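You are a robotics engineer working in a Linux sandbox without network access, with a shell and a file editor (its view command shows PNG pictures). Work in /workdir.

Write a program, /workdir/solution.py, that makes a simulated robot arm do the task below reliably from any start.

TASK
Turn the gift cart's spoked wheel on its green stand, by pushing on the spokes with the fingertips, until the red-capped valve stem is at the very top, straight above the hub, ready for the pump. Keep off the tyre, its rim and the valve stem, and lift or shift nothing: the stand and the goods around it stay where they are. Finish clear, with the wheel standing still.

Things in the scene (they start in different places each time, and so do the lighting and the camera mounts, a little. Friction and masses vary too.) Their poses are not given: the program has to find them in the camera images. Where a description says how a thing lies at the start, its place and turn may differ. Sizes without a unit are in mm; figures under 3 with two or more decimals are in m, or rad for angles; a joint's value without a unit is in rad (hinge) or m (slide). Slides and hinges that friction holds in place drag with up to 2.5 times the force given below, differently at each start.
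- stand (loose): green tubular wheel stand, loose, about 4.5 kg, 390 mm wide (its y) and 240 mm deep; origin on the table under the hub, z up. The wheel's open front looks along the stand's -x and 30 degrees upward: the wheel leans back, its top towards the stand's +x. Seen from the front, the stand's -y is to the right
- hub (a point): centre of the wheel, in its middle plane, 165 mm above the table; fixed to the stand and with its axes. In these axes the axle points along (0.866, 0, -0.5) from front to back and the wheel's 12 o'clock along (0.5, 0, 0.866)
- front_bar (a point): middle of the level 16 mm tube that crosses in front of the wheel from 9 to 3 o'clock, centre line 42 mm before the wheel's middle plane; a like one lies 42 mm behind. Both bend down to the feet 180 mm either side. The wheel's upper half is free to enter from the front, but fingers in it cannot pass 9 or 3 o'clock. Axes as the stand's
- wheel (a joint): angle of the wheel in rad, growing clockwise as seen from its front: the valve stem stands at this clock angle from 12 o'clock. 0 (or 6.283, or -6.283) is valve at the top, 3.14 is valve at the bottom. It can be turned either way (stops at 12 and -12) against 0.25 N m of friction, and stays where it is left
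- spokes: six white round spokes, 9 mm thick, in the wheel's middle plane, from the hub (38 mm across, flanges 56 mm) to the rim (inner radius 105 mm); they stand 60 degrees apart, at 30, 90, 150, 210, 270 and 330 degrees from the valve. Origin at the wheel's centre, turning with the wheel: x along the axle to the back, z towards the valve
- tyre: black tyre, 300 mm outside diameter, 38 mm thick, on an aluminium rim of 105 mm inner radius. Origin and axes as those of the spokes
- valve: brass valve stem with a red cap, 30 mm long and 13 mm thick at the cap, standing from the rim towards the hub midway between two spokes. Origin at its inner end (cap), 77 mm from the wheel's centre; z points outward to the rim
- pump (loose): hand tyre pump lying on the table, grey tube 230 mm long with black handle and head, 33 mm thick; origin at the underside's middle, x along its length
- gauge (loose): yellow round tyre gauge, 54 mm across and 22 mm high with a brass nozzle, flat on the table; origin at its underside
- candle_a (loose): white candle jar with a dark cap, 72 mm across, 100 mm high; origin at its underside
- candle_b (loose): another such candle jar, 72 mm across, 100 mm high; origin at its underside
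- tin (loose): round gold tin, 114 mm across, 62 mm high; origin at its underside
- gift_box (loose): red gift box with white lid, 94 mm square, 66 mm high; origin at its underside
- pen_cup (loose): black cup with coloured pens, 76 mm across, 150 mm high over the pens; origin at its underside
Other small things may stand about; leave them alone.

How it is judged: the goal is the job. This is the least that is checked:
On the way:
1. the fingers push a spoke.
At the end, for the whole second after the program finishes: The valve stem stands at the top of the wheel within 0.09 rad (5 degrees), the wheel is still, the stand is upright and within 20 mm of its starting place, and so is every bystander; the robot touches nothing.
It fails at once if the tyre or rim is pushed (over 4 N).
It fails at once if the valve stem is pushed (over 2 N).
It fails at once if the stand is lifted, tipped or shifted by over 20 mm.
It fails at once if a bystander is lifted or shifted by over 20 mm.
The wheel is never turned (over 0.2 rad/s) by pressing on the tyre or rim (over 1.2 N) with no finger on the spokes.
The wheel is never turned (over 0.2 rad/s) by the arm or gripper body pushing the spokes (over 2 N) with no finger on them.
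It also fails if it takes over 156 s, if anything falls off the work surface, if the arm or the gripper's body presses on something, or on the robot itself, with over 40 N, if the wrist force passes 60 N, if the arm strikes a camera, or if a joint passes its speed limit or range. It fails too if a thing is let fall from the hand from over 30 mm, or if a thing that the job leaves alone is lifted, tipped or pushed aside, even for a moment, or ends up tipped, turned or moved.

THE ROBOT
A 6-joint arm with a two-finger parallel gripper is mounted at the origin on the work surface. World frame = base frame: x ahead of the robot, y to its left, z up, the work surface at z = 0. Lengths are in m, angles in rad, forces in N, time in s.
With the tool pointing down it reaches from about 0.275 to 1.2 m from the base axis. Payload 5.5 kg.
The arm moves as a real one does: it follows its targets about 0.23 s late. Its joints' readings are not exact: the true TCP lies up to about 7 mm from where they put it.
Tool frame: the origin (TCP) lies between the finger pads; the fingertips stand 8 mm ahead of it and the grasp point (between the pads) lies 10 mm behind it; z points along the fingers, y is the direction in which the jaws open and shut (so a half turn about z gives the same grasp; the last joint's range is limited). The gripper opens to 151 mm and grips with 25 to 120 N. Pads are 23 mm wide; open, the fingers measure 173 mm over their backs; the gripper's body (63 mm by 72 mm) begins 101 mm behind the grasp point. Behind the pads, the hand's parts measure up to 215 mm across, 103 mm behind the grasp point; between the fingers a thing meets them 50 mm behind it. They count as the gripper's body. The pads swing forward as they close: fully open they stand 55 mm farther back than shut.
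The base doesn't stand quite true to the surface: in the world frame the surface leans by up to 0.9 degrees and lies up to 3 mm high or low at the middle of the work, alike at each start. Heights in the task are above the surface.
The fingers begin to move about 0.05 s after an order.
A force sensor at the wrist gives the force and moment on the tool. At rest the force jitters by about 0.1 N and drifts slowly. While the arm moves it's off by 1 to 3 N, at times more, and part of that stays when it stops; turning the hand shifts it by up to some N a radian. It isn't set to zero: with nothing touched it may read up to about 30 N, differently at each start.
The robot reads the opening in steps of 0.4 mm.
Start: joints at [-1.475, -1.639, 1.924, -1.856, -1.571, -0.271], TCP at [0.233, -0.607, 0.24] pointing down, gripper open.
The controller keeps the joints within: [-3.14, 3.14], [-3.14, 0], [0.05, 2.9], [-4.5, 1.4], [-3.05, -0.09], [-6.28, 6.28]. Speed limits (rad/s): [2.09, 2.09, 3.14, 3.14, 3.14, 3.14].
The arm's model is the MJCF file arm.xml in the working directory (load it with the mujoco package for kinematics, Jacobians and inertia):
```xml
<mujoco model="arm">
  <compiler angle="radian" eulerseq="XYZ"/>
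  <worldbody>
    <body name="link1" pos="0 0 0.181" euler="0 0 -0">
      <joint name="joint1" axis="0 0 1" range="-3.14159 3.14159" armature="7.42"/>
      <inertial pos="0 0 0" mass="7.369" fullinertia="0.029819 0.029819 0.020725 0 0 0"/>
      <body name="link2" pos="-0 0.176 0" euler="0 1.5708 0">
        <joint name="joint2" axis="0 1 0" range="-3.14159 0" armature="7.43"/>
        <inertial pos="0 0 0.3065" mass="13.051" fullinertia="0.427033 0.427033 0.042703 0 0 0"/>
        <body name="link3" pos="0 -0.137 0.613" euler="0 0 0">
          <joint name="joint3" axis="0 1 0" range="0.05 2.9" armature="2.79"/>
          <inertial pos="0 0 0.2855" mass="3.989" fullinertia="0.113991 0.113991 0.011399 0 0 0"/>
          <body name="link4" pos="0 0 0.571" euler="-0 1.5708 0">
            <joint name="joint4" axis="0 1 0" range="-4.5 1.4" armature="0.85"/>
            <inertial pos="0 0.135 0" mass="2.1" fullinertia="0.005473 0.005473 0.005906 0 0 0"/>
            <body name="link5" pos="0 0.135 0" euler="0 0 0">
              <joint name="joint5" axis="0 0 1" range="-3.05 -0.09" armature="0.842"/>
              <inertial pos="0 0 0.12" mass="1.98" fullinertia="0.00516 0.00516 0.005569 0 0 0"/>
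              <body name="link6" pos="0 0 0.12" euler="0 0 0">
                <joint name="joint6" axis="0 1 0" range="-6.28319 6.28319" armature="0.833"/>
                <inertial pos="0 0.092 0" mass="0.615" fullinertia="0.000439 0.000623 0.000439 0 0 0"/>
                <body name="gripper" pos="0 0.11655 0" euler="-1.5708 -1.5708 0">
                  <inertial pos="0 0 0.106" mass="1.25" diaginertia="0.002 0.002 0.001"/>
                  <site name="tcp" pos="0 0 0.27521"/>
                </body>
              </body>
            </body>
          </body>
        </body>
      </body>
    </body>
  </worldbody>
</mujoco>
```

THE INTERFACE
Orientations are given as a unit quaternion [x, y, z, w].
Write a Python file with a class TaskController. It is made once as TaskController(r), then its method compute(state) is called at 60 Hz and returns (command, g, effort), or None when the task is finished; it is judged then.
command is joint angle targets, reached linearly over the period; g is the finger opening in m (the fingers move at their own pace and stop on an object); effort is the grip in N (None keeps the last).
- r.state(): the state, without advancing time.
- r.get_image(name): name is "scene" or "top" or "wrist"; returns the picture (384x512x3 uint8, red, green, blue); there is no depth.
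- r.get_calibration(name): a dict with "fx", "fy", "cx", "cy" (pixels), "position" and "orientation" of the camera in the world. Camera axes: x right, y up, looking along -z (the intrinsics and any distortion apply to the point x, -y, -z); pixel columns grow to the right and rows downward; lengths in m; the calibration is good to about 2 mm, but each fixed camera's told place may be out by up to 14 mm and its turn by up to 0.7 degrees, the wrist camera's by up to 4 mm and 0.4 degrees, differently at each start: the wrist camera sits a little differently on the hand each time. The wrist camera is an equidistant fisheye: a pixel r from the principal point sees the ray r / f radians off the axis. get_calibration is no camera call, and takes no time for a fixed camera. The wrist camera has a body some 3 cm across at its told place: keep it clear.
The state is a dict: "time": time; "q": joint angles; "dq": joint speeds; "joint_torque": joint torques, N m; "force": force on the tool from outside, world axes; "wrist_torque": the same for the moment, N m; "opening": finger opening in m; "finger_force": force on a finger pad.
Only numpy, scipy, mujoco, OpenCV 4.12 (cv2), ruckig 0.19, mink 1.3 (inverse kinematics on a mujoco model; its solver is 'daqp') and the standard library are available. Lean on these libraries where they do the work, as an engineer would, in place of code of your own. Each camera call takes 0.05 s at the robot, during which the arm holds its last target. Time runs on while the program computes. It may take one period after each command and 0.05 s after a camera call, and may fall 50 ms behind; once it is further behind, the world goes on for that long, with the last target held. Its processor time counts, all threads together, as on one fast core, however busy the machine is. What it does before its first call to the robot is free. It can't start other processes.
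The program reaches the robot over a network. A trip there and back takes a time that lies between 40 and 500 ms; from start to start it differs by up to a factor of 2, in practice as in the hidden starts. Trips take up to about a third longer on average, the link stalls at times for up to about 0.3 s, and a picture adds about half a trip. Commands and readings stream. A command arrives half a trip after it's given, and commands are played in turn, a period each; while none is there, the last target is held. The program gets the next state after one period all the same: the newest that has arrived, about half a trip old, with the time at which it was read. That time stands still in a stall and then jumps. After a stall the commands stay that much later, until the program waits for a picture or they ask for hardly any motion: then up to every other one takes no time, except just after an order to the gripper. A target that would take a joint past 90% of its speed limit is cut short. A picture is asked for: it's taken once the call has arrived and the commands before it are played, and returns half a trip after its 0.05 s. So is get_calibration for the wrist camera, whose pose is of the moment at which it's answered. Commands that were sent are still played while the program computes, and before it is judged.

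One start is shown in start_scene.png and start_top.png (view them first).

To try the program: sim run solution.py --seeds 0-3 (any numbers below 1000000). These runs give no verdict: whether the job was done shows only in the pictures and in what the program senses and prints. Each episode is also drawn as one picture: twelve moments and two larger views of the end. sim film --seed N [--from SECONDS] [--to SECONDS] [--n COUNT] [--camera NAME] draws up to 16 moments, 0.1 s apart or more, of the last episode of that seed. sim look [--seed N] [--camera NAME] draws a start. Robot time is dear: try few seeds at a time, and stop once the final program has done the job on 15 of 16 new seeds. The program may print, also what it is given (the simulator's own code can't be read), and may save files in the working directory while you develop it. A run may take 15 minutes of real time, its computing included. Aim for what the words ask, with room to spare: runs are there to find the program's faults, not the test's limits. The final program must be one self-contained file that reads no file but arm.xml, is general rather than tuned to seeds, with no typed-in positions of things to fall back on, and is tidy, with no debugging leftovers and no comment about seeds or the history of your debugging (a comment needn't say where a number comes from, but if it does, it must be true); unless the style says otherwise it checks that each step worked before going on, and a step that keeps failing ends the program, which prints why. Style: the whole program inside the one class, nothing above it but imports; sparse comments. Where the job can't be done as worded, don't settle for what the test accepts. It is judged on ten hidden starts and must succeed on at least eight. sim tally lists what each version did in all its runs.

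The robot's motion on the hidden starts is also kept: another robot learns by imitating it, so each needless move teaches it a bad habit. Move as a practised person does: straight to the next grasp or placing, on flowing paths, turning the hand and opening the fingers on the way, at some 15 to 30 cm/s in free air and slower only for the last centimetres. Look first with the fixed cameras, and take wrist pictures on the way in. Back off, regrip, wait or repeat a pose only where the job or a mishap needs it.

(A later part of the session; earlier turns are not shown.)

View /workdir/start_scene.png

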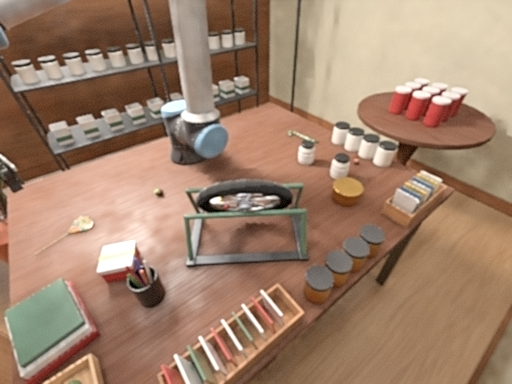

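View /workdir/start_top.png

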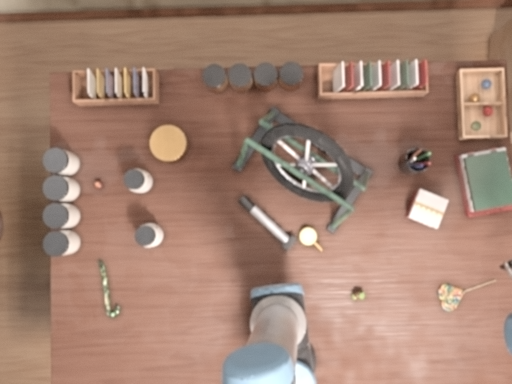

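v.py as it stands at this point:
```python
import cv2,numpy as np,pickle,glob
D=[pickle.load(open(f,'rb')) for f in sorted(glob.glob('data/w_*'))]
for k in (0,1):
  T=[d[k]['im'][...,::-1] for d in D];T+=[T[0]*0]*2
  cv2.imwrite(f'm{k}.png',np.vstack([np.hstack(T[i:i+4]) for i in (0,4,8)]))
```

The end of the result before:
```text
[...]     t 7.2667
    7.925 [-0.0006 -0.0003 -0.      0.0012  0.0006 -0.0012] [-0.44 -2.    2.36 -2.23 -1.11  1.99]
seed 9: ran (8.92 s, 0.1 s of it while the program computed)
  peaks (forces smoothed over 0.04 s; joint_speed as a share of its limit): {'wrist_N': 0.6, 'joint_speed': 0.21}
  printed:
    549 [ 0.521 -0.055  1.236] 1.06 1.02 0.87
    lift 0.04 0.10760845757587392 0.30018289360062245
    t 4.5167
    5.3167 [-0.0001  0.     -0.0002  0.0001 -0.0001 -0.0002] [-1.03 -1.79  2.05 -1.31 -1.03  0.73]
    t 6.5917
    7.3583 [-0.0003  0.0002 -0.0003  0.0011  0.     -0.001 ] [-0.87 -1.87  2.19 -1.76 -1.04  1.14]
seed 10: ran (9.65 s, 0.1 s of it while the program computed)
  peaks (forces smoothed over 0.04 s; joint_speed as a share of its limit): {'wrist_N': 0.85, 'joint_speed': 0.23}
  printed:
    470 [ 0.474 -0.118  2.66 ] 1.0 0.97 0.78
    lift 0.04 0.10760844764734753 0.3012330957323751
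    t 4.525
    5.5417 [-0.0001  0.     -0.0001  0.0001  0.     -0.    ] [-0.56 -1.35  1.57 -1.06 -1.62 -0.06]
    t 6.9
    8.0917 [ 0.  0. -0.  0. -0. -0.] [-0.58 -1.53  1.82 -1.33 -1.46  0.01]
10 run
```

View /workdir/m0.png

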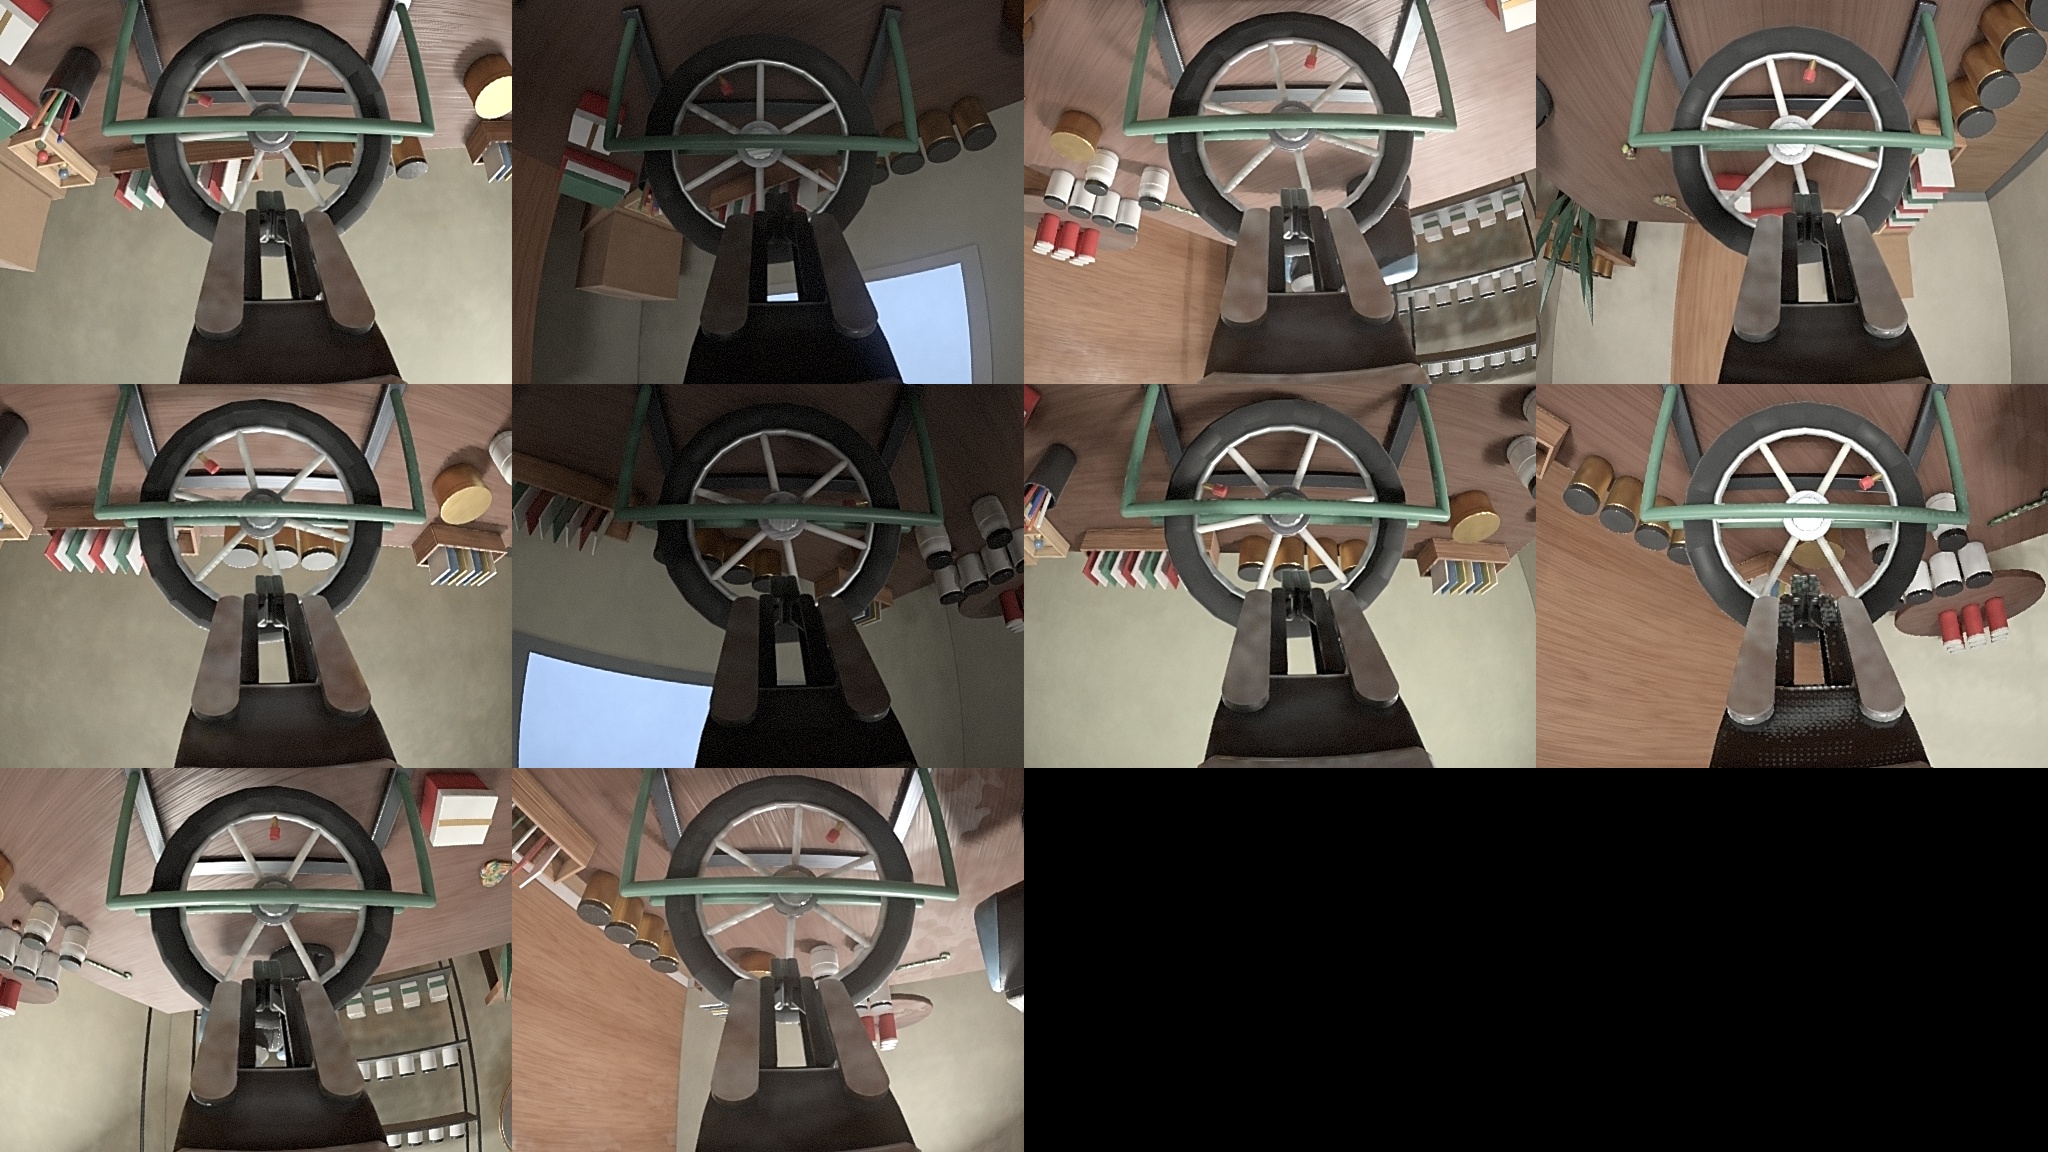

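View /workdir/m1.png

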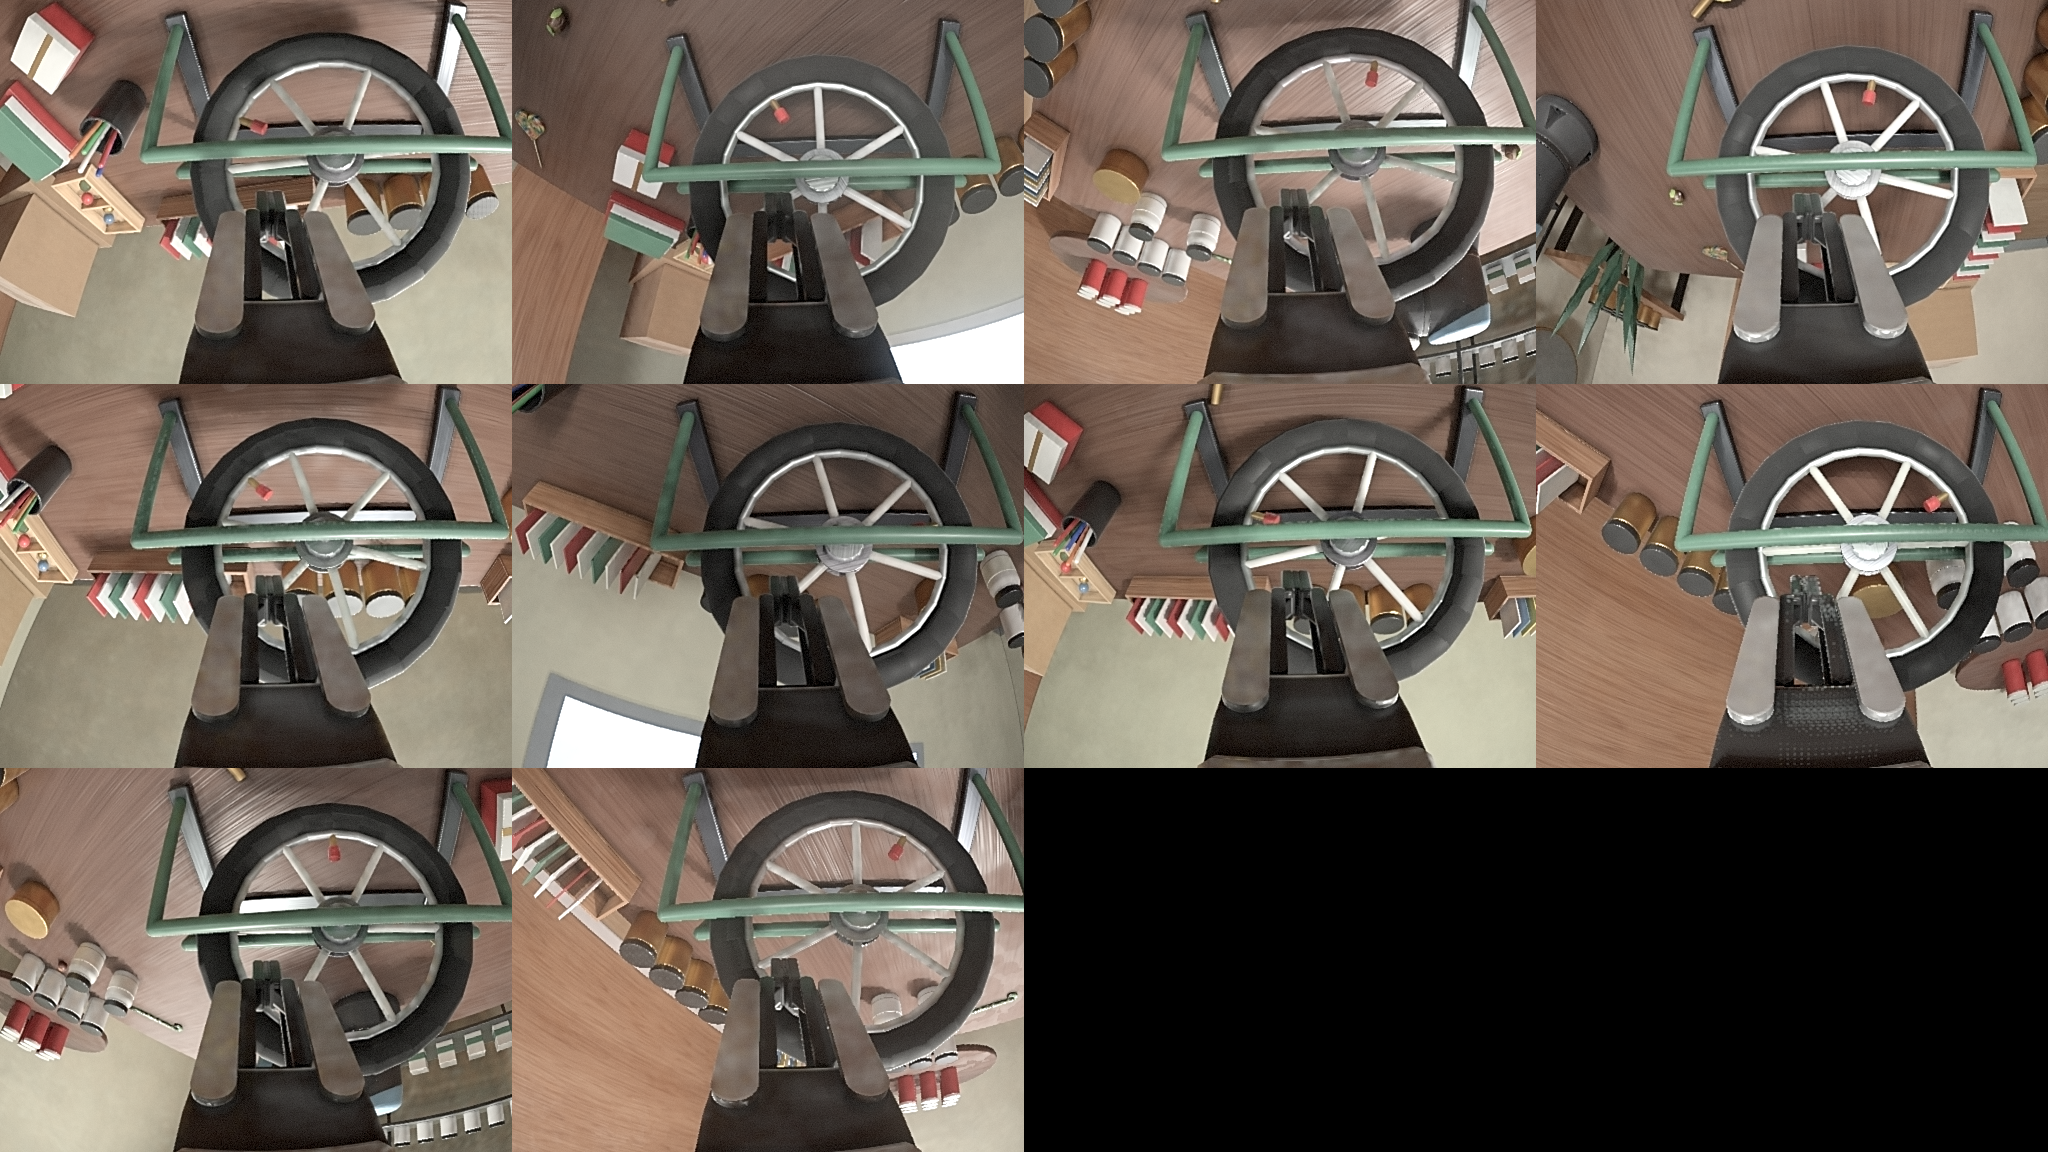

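```bash
cd /workdir; cat > wf.py <<'E'
import cv2,numpy as np,pickle,glob,time,sys
from scipy.optimize import least_squares
from scipy.spatial.transform import Rotation
class W:
    LEAN = Rotation.from_euler("y", 30, degrees=True).as_matrix()
    FOOT=[-.11,.18,-.155]
    RIM=(-.007,.113)
    @staticmethod
    def clock(a):
        a=np.asarray(a,float)
        return np.stack([0*a,-np.sin(a),np.cos(a)],-1)
    @staticmethod
    def sample(img,uv):
        uv=uv.astype(np.float32)
        return cv2.remap(img,uv.reshape(-1,uv.shape[-2],2),None,cv2.INTER_LINEAR,borderMode=cv2.BORDER_REPLICATE).reshape(uv.shape[:-1])
    def fisheye(s,P,eye):
        v=(P-eye[0])@eye[1]
        rho=np.hypot(v[...,0],v[...,1])+1e-12;k=np.arctan2(rho,-v[...,2])/rho;c=s.lens
        return np.stack([c['cx']+c['fx']*k*v[...,0],c['cy']-c['fy']*k*v[...,1]],-1)
    def fit(s,im,cam,hub,axes,mount,first=True):
        f=cv2.GaussianBlur(im.astype(np.float32),(0,0),.8)+4
        light=np.log(f.mean(2));white=np.log(f.min(2))
        fs=cv2.GaussianBlur(f,(0,0),.7)
        green=np.clip(4*np.log(fs[...,1]/fs[...,0])+.3,0,1.2)
        red=np.log(fs[...,0]/fs[...,1:].max(2))
        free=np.zeros(im.shape[:2],np.float32);free[6:-6,6:-6]=1
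        for hx,hy,z0,z1 in ((.014,.016,.012,-.04),(.025,.038,-.042,-.15)):
            B=np.array([[x,y,z] for x in(-hx,hx) for y in(-hy,hy) for z in(z0,z1)])
            cv2.fillConvexPoly(free,cv2.convexHull(s.fisheye(B,mount).astype(np.int32)),0)
        free=cv2.erode(free,np.ones((9,9)))
        def eye(x):
            A=Rotation.from_rotvec(x[3:6]).as_matrix()@axes
            return A.T@(cam[0]-hub-x[:3]),A.T@cam[1]
        def seen(P,e):
            k=(-.042-e[0][0])/(P[...,0]-e[0][0])
            behind=(abs(e[0][2]+k*(P[...,2]-e[0][2]))<.011)&(P[...,0]>-.02)
            return (s.sample(free,s.fisheye(P,e))>.5)&~behind
        bar=np.linspace([-.042,-.165,0],[-.042,.165,0],34)
        tubes=[(bar,np.array([0,1.,0]),.008)]
        for sg in(-1,1):
            a,b=np.array([-.042,sg*.18,0]),(np.array(s.FOOT)*[1,sg,1])@s.LEAN
            tubes.append((np.linspace(a,b,20)[2:14],b-a,.008))
        a=np.linspace(0,2*np.pi,72,endpoint=False);out=s.clock(a)
        x=np.zeros(7)
        if first:
            g=np.arange(-.04,.041,.005)
            S=np.stack(np.meshgrid(np.arange(-.03,.031,.015),g,g),-1).reshape(-1,1,3);e=eye(x)
            G=np.vstack([t[0][::2] for t in tubes]);o=out[abs(a-np.pi)<2.2][::2]
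            at=lambda m,P:s.sample(m,s.fisheye(P+S,e)).mean(1)
            sc=2*at(green,G)+at(light,o*.108)+at(light,o*.158)-at(light,o*.121)-at(light,o*.142)
            x[:3]=axes@S[sc.argmax(),0]
        def spoke_phase(e):
            ang=np.radians(np.arange(0,360,1.));rad=np.linspace(.04,.098,12)
            P=s.clock(ang)[:,None]*rad[:,None];side=.009*s.clock(ang+np.pi/2)[:,None]
            c,l,r=(s.sample(white,s.fisheye(P+k*side,e)) for k in(0,-1,1))
            ridge=np.clip(c-np.maximum(l,r),-.1,.4)*seen(P,e)
            prof=cv2.blur(np.tile(ridge.reshape(6,60,-1).sum((0,2)),3)[None],(5,1))[0,60:120]
            return np.radians(prof.argmax()-30.)
        for it,reach in enumerate((8,5,3,3)):
            e=eye(x)
            if it==1:x[6]=spoke_phase(e)
            E=[]
            def tube(C,T,rho,img,sides,sign,turns,grp):
                n=np.cross(T,C-e[0]);n/=np.linalg.norm(n,axis=1,keepdims=True)
                for k in sides:E.append((C+k*rho*n,k*n,img,sign,turns,grp))
            for j,(C,T,rho) in enumerate(tubes):tube(C,T,rho,green,(-1,1),-1,0,j)
            tube(.131*out,s.clock(a+np.pi/2),.019,light,(1,),1,0,3)
            E.append((s.RIM[1]*out+[s.RIM[0],0,0],out,light,-1,0,4))
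            if it:
                d=np.repeat(s.clock(x[6]+np.pi/6+np.pi/3*np.arange(6)),10,0)
                tube(d*np.tile(np.linspace(.04,.097,10),6)[:,None],d,.0045,white,(-1,1),-1,1,5)
            rows=[];st=np.arange(-reach-1,reach+1.1,.5)
            for P,n,img,sign,turns,grp in E:
                uv=s.fisheye(P,e);N=s.fisheye(P+1e-3*n,e)-uv;N/=np.linalg.norm(N,axis=1,keepdims=True)
                prof=sign*s.sample(img,uv[:,None]+st[:,None]*N[:,None]);gr=prof[:,2:]-prof[:,:-2]
                k=gr[:,1:-1].argmax(1)+1;i=np.arange(len(k));l,c,r=gr[i,k-1],gr[i,k],gr[i,k+1]
                ok=seen(P,e)&(c>.04)&(c>=l)&(c>=r)
                off=st[k+1]+.25*(l-r)/np.minimum(l-2*c+r,-1e-6)
                rows.append(np.c_[P,N,uv+off[:,None]*N,np.full(len(k),turns),np.full(len(k),grp),off][ok])
            rows=np.vstack(rows);P,N,uv,turns=rows[:,:3],rows[:,3:5],rows[:,5:7],rows[:,7:8];a0=x[6]
            def res(x):
                Q=P+turns*(x[6]-a0)*np.c_[0*P[:,0],-P[:,2],P[:,1]]
                return np.r_[((s.fisheye(Q,eye(x))-uv)*N).sum(1),x[3:5]/.01]
            o=least_squares(res,x,loss='cauchy',f_scale=.7,x_scale=[.001]*3+[.01]*4,max_nfev=8);x=o.x
        e=eye(x);s.rows=rows;s.fun=o.fun[:-2]
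        cand=x[6]+np.pi/3*np.arange(6);d,t=s.clock(cand)[:,None],s.clock(cand+np.pi/2)[:,None]
        def patch(rad,side):
            P=np.concatenate([d*r+t*w for r in rad for w in side],1);return s.sample(red,s.fisheye(P,e)).mean(1),seen(P,e).mean(1)
        cap,vis=patch((.081,.084,.087),(-.003,0,.003))
        sur=np.array([patch((.08,.086),(-.013,))[0],patch((.08,.086),(.013,))[0],patch((.068,),(-.003,.003))[0]])
        print(' cap',cap.round(2),(cap-np.median(sur,0)).round(2),vis.round(1))
        s.e=e
        return x
if __name__=='__main__':
  s=W();T=[];np.set_printoptions(suppress=True,linewidth=200)
  for f in sorted(glob.glob('data/w_*')):
    X=[]
    for d in pickle.load(open(f,'rb')):
        s.lens=d['cal'];t=time.time();x=s.fit(d['im'],(d['p'],d['R']),d['hub'],d['axes'],d['mount']);X.append(x)
        print((x[:3]*1e3).round(1),np.degrees(x[3:]).round(2),round(time.time()-t,2),[(int((s.rows[:,8]==g).sum()),round(float(np.median(s.rows[s.rows[:,8]==g,9])),2),round(float(np.median(abs(s.fun[s.rows[:,8]==g]))),2)) for g in range(6)],(abs(s.fun)<1).sum())
        I=cv2.resize(np.uint8(255*(d['im'][...,::-1]/255)**.7),None,fx=2,fy=2,interpolation=cv2.INTER_CUBIC)
        for p,r in zip(s.fisheye(s.rows[:,:3],s.e),s.fun):cv2.circle(I,tuple(int(a) for a in p*2+1),1,(0,0,255) if abs(r)<1 else (255,0,0),-1)
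        T.append(I[:600,150:])
    print('   DIFF',((X[1]-X[0])[:3]@d['axes']*1e3).round(1),np.degrees(X[1]-X[0])[3:].round(2))
  cv2.imwrite('m.png',np.vstack([np.hstack(T[i:i+2]) for i in (0,2,10)]))
E
python wf.py
```

View /workdir/m.png

```text
 cap [-0.04  0.45  0.62  0.19  0.1   0.3 ] [-0.08  0.12  0.43 -0.    0.08  0.03] [0. 1. 1. 1. 1. 1.]
[ 0.5  5.4 -5.2] [-0.18  0.68 -0.49 -4.99] 0.09 [(66, 0.24, 0.44), (23, -1.1, 1.14), (22, -1.77, 1.77), (52, 0.26, 0.34), (49, -0.8, 0.91), (71, 0.26, 0.56)] 187
 cap [ 0.05 -0.04  0.65  0.18  0.16  0.42] [ 0.   -0.09  0.67  0.   -0.02  0.07] [0. 0. 1. 1. 1. 1.]
[-0.2  4.2 -4.7] [-0.22  0.65 -0.77 -4.86] 0.07 [(67, -0.22, 0.61), (23, -0.97, 1.06), (19, -1.93, 1.85), (49, 0.2, 0.36), (44, -0.82, 1.0), (68, 0.2, 0.41)] 176
   DIFF [-0.7 -1.3  0.2] [-0.04 -0.04 -0.28  0.12]
 cap [ 0.25  0.28 -0.2   0.68  0.16 -0.19] [ 0.18 -0.04 -0.09  0.5   0.01 -0.08] [0. 0. 0. 1. 1. 0.]
[  7.1 -33.9  -2.7] [ -0.23  -0.15  -0.33 -29.97] 0.06 [(53, 0.39, 0.74), (22, -0.19, 0.37), (24, -0.28, 0.85), (51, 0.04, 0.38), (50, -0.76, 0.72), (102, 0.39, 0.39)] 242
 cap [ 0.12  0.29 -0.2   0.6   0.12 -0.19] [-0.17  0.21 -0.01  0.47 -0.   -0.  ] [0.  0.  0.3 1.  1.  0.3]
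[  5.4 -33.4  -2.3] [ -0.35  -0.3   -0.58 -29.91] 0.06 [(58, 0.2, 0.85), (23, -0.17, 0.54), (24, -0.41, 0.79), (50, -0.1, 0.38), (43, -1.52, 1.53), (74, 0.45, 0.44)] 193
   DIFF [-1.6 -0.7 -0.5] [-0.13 -0.14 -0.25  0.06]
 cap [0.16 0.16 0.17 0.64 0.06 0.14] [-0.    0.1   0.01  0.51  0.1  -0.02] [0.  1.  1.  1.  0.4 1. ]
[ 0.7 -2.8 -7.6] [-0.03 -1.1   0.45 17.02] 0.06 [(62, 0.4, 0.5), (24, -1.18, 1.14), (21, -1.55, 1.6), (52, 0.19, 0.3), (51, -0.26, 0.27), (75, -0.01, 0.61)] 211
 cap [ 0.06  0.06  0.16  0.6  -0.14  0.18] [ 0.01  0.12  0.    0.5  -0.11  0.01] [0. 1. 1. 1. 0. 1.]
[ 3.9 -5.  -7.9] [ 0.29 -0.98  0.13 16.93] 0.06 [(68, -0.19, 0.68), (23, -1.21, 1.23), (17, -1.82, 1.85), (49, 0.38, 0.43), (48, -0.62, 0.6), (41, 0.22, 0.49)] 172
   DIFF [-3.2 -0.2 -2.1] [ 0.32  0.12 -0.31 -0.09]
 cap [0.56 0.26 0.23 0.56 0.2  0.23] [ 0.25  0.03  0.2   0.34  0.12 -0.  ] [0.  1.  1.  1.  0.9 0.7]
[-12.9 -13.7   0.6] [-0.29 -0.46  0.16 15.29] 0.06 [(59, -0.02, 0.62), (24, -0.35, 0.8), (24, -0.65, 1.08), (51, -0.19, 0.34), (50, -0.6, 0.58), (90, 0.59, 0.62)] 233
 cap [ 0.03  0.24  0.2   0.61 -0.05  0.23] [0.02 0.15 0.   0.4  0.09 0.01] [0.  0.4 1.  1.  0.2 1. ]
[-14.9 -13.1  -0.3] [-0.36 -0.4  -0.04 15.24] 0.06 [(64, -0.15, 0.69), (24, -0.43, 0.76), (23, -0.63, 1.0), (49, -0.07, 0.33), (44, -0.8, 0.81), (64, 0.68, 0.68)] 198
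   DIFF [-0.1 -2.  -1.1] [-0.07  0.06 -0.2  -0.05]
 cap [0.06 0.2  0.7  0.18 0.11 0.  ] [-0.    0.06  0.61  0.02  0.11 -0.07] [0. 1. 1. 1. 1. 1.]
[ 2.1 -5.4 -5. ] [ 0.04  0.54 -0.92 14.34] 0.06 [(58, 0.47, 0.67), (24, -1.7, 1.7), (23, -1.74, 1.76), (51, 0.12, 0.32), (50, -0.31, 0.53), (70, -0.07, 0.56)] 197
 cap [ 0.04  0.25  0.68  0.18 -0.11 -0.  ] [-0.01  0.19  0.52  0.    0.02 -0.28] [0.  0.7 1.  1.  0.1 1. ]
[ 0.4 -7.  -3.4] [-0.77  0.24 -1.14 14.63] 0.06 [(63, -0.25, 0.65), (21, -1.44, 1.4), (20, -1.73, 1.73), (48, 0.23, 0.4), (47, -0.56, 0.59), (54, 0.27, 0.41)] 179
   DIFF [-2.3 -1.5  0.4] [-0.81 -0.3  -0.22  0.29]
 cap [0.02 0.45 0.21 0.21 0.36 0.29] [-0.01  0.35  0.09 -0.01  0.45  0.03] [0.  1.  1.  1.  0.3 1. ]
[ 1.5  6.1 -4.5] [ 0.1  -0.15 -1.56 17.37] 0.06 [(63, 0.31, 1.05), (24, -0.65, 0.74), (24, -0.57, 0.93), (51, -0.07, 0.41), (50, -0.48, 0.51), (97, 0.44, 0.44)] 231
 cap [ 0.08  0.08  0.19  0.16 -0.15  0.26] [-0.    0.14  0.01 -0.02  0.01  0.03] [0.  0.3 1.  1.  0.  1. ]
[ 3.6  2.8 -3.3] [-0.1  -0.5  -1.6  17.55] 0.06 [(66, -0.09, 0.52), (24, -0.52, 0.79), (22, -1.09, 1.08), (48, 0.1, 0.35), (47, -0.61, 0.69), (66, 0.37, 0.38)] 213
   DIFF [-0.7 -3.9  1. ] [-0.2  -0.35 -0.03  0.18]
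 cap [-0.04  0.02  0.64  0.24  0.22  0.26] [-0.03 -0.18  0.63  0.    0.22  0.04] [0. 1. 1. 1. 1. 1.]
[ 2.7 -4.1 -9.3] [  0.43   0.09  -0.66 -11.39] 0.06 [(52, 0.36, 0.52), (24, 0.01, 0.75), (24, -0.86, 1.13), (50, 0.16, 0.55), (51, -0.76, 0.77), (92, 0.47, 0.5)] 200
 cap [0.05 0.   0.54 0.22 0.21 0.22] [-0.07 -0.01  0.7  -0.01  0.    0.03] [0.  0.  0.7 1.  1.  1. ]
[ 2.  -6.6 -7.8] [  0.06  -0.22  -0.49 -11.28] 0.06 [(66, 0.02, 0.44), (24, 0.1, 0.71), (24, -0.86, 1.18), (46, 0.32, 0.46), (47, -0.87, 0.92), (80, 0.55, 0.57)] 196
   DIFF [-1.4 -2.4  0.9] [-0.37 -0.3   0.17  0.11]
 cap [-0.04  0.3  -0.02  0.26  0.59  0.21] [-0.13  0.   -0.23 -0.    0.42 -0.06] [0. 1. 1. 1. 1. 1.]
[-2.1  6.5 -4.8] [ 0.75 -0.17  0.16 -1.15] 0.06 [(66, -0.24, 0.73), (24, -0.28, 1.1), (24, -0.58, 0.91), (52, -0.2, 0.37), (50, -0.3, 0.33), (78, 0.61, 0.6)] 238
 cap [ 0.07 -0.05  0.24  0.28  0.64  0.03] [-0.09 -0.05  0.24 -0.01  0.56 -0.16] [0. 0. 1. 1. 1. 1.]
[ 0.6  2.8 -2.8] [ 0.33 -0.55 -0.39 -0.99] 0.06 [(68, -0.4, 0.87), (24, -0.47, 0.87), (21, -0.83, 0.99), (50, 0.05, 0.31), (47, -0.5, 0.48), (80, 0.5, 0.49)] 227
   DIFF [-2.2 -4.4  1.1] [-0.41 -0.38 -0.55  0.16]
 cap [-0.03  0.11  0.    0.68  0.    0.2 ] [-0.05  0.   -0.06  0.56 -0.13  0.01] [0. 1. 1. 1. 1. 1.]
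[-8.5 -5.8 -3.7] [ 0.09 -1.03  0.84  2.04] 0.06 [(58, 0.07, 1.03), (21, -1.2, 1.2), (23, -1.5, 1.54), (52, 0.15, 0.25), (50, -0.22, 0.4), (63, 0.39, 0.41)] 190
 cap [ 0.06 -0.03  0.15  0.7   0.19  0.2 ] [-0.02 -0.13  0.11  0.56  0.21  0.  ] [0. 0. 1. 1. 1. 1.]
[-6.6 -5.4 -5.1] [ 0.05 -0.79  0.77  1.95] 0.06 [(66, -0.12, 0.72), (21, -1.36, 1.34), (16, -1.63, 1.63), (49, 0.24, 0.39), (46, -0.43, 0.45), (79, 0.27, 0.32)] 199
   DIFF [-0.6 -1.3 -1.9] [-0.04  0.24 -0.06 -0.09]
 cap [ 0.08  0.32 -0.15  0.17  0.58 -0.13] [-0.01  0.1  -0.01 -0.    0.41  0.  ] [0.9 1.  0.  1.  1.  0.7]
[-19.9  -4.   -6.1] [ -0.99   0.08  -0.32 -25.66] 0.06 [(59, 0.41, 0.53), (23, -1.16, 1.15), (21, -1.73, 1.68), (49, 0.35, 0.39), (51, -0.65, 0.67), (84, -0.38, 0.47)] 202
 cap [ 0.15  0.02 -0.05  0.14  0.61 -0.07] [-0.01 -0.05  0.07  0.01  0.44 -0.05] [1. 0. 0. 1. 1. 1.]
[-18.1  -6.8  -5.8] [ -0.7    0.21  -0.39 -25.75] 0.06 [(66, -0.18, 0.61), (23, -1.4, 1.37), (14, -1.82, 1.82), (50, 0.23, 0.27), (50, -1.22, 1.21), (74, 0.01, 0.37)] 182
   DIFF [-1.9 -2.6 -0.8] [ 0.28  0.13 -0.07 -0.09]
```

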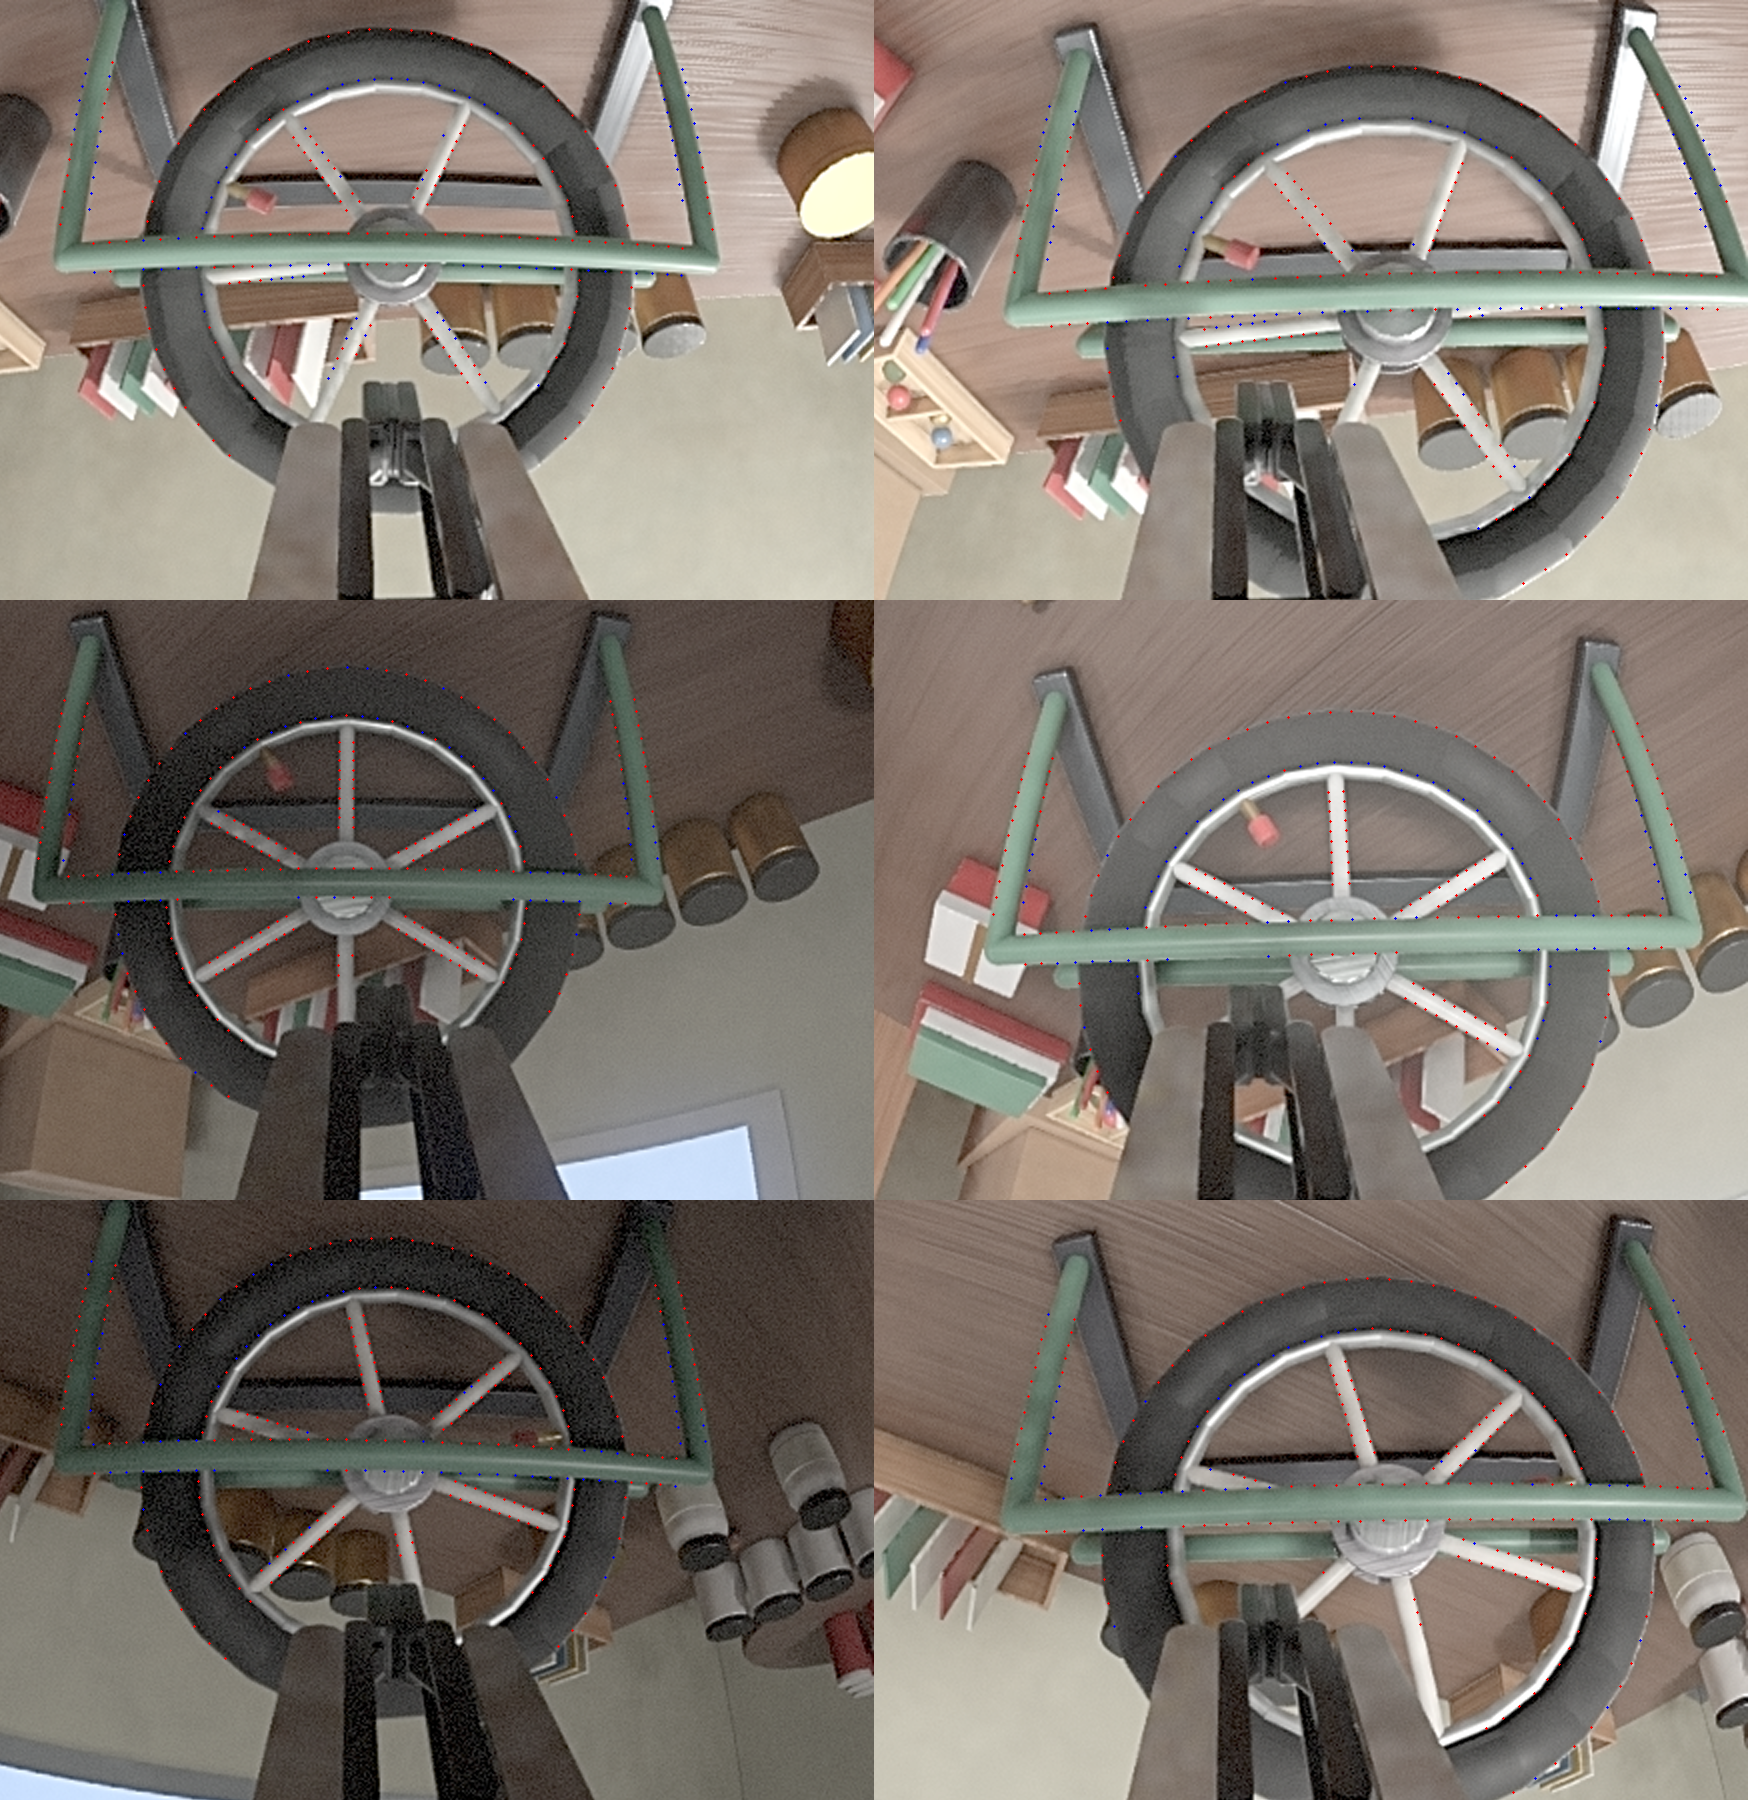

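```bash
cd /workdir; python - <<'E'
s=open('wf.py').read()
s=s.replace("fs=cv2.GaussianBlur(f,(0,0),.7)","fs=cv2.GaussianBlur(f,(0,0),.7);level=np.median(f[40:200,150:380]);L=f.mean(2)/level;Wh=f.min(2)/level;Gr=3*(f[...,1]-f[...,0])/level")
s=s.replace("tube(C,T,rho,green,","tube(C,T,rho,Gr,").replace(".019,light",".019,L").replace("out,light,-1","out,L,-1").replace(".0045,white",".0045,Wh")
s=s.replace("b-a,.008","b-a,s.LR").replace("    RIM=","    LR=.007\n    RIM=").replace("print(' cap'","s.V and print(' cap'").replace("    RIM=","    V=0\n    RIM=")
open('wf.py','w').write(s)
E
cat > v.py <<'E'
from wf import *
np.set_printoptions(suppress=True,linewidth=200)
D=[pickle.load(open(f,'rb')) for f in sorted(glob.glob('data/w_*'))]
s=W()
def ev(**k):
    s.__dict__.update(k);DF=[];C=[];Z=[]
    for p in D:
        X=[]
        for d in p:
            s.lens=d['cal'];X.append(s.fit(d['im'],(d['p'],d['R']),d['hub'],d['axes'],d['mount']))
            C.append([np.median(abs(s.fun[s.rows[:,8]==g])) for g in range(6)]+[np.mean(s.fun[s.rows[:,8]==g].clip(-1.5,1.5)) for g in range(6)]+[np.log1p((s.fun/.7)**2).mean()])
        DF.append(np.r_[(X[1]-X[0])[:3]@d['axes']*1e3,np.degrees(X[1]-X[0])[3:]]);Z.append([X[0][2]*1e3,np.degrees(X[0][3:6]@d['axes'][:,1])])
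    print(k,np.mean(C,0).round(2),np.mean(C,0)[-1].round(3),'\n    ',np.mean(DF,0).round(1),np.std(DF,0).round(1),np.mean(Z,0).round(1))
for fx in(-.09,-.1,-.105,-.11,-.115):ev(FOOT=[fx,.18,-.155])
s.FOOT=[-.1,.18,-.155]
for r in(.111,.112,.114):ev(RIM=(-.007,r))
for x in(0,-.004,-.01):ev(RIM=(x,.112))
E
python v.py
```

```text
{'FOOT': [-0.09, 0.18, -0.155]} [ 0.41   nan   nan  0.51  1.08  0.4   0.39   nan   nan -0.05  0.91 -0.06  0.73] 0.73 
     [-1.6 -3.8 -0.  -0.3 -0.4  0.8 -5.8] [ 1.9  3.2  1.3  1.   2.2  2.1 16. ] [-4.   0.3]
{'FOOT': [-0.1, 0.18, -0.155]} [ 0.4   1.16  1.35  0.44  1.46  0.31  0.39 -0.18  0.06  0.21  1.13 -0.04  0.71] 0.715 
     [-1.  -2.6  0.1 -0.2  0.1  0.  -6.4] [ 1.7  1.4  0.9  0.3  0.6  0.6 18. ] [-4.1  0.3]
{'FOOT': [-0.105, 0.18, -0.155]} [ 0.38  0.67  0.72  0.34  1.5   0.26  0.38 -0.4  -0.2   0.09  1.16 -0.07  0.64] 0.638 
     [-1.1 -2.2 -0.  -0.2 -0.1 -0.2  0.1] [0.9 1.3 1.1 0.2 0.2 0.2 0.1] [-4.4  0.2]
{'FOOT': [-0.11, 0.18, -0.155]} [ 0.36  0.64  0.65  0.37  1.33  0.26  0.37 -0.4  -0.19 -0.22  1.07 -0.08  0.62] 0.622 
     [-1.1 -2.1 -0.1 -0.2 -0.  -0.2  0. ] [1.  1.3 1.1 0.2 0.2 0.2 0.1] [-4.9  0. ]
{'FOOT': [-0.115, 0.18, -0.155]} [ 0.35  0.95  0.88  0.65  1.1   0.25  0.34 -0.36 -0.17 -0.56  0.92 -0.08  0.69] 0.686 
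     [-1.2 -2.  -0.2 -0.2  0.  -0.2  0.1] [0.9 1.3 1.1 0.3 0.2 0.2 0.1] [-5.4 -0.1]
{'RIM': (-0.007, 0.111)} [ 0.41  0.94  1.08  0.55  0.67  0.25  0.42 -0.43 -0.18  0.5   0.5  -0.02  0.64] 0.639 
     [-0.7 -2.   0.1 -0.2 -0.1 -0.4  0. ] [1.  1.2 1.1 0.3 0.4 0.4 0.1] [-3.  -0.1]
{'RIM': (-0.007, 0.112)} [ 0.4   1.14  1.38  0.42  0.94  0.3   0.39 -0.32 -0.04  0.26  0.78 -0.02  0.68] 0.676 
     [-1.1 -2.4  0.1 -0.2  0.  -0.  -0.4] [1.5 1.2 0.9 0.4 0.5 0.6 1.2] [-3.9  0.1]
{'RIM': (-0.007, 0.114)} [ 0.39  1.01  1.26  0.51  2.17  0.3   0.39 -0.36 -0.01  0.35  1.41 -0.03  0.78] 0.779 
     [-1.2 -2.7  0.1 -0.3  0.1 -0.1 -6.4] [ 1.3  1.5  0.9  0.4  0.5  0.7 17.9] [-4.   0.3]
{'RIM': (0, 0.112)} [ 0.42  0.59  0.35  1.07  0.59  0.26  0.46 -0.49 -0.26  0.85 -0.3   0.02  0.62] 0.623 
     [-0.9 -2.   0.3 -0.2 -0.  -0.3  0. ] [0.9 1.2 1.2 0.3 0.2 0.2 0.1] [-2.1 -0.1]
{'RIM': (-0.004, 0.112)} [ 0.41  0.98  0.94  0.62  0.51  0.24  0.42 -0.45 -0.2   0.55  0.43 -0.02  0.61] 0.613 
     [-0.8 -2.   0.1 -0.2 -0.  -0.3  0. ] [1.  1.2 1.1 0.2 0.3 0.3 0.1] [-3. -0.]
{'RIM': (-0.01, 0.112)} [ 0.4   1.15  1.28  0.45  1.61  0.3   0.39 -0.17  0.03  0.26  1.12 -0.03  0.72] 0.72 
     [-1.2 -2.6  0.1 -0.2  0.1  0.  -6.4] [ 1.6  1.4  0.9  0.3  0.5  0.6 18. ] [-4.1  0.3]
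numpy/_core/fromnumeric.py:3860: RuntimeWarning: Mean of empty slice.
  return _methods._mean(a, axis=axis, dtype=dtype,
numpy/_core/_methods.py:144: RuntimeWarning: invalid value encountered in scalar divide
  ret = ret.dtype.type(ret / rcount)
```

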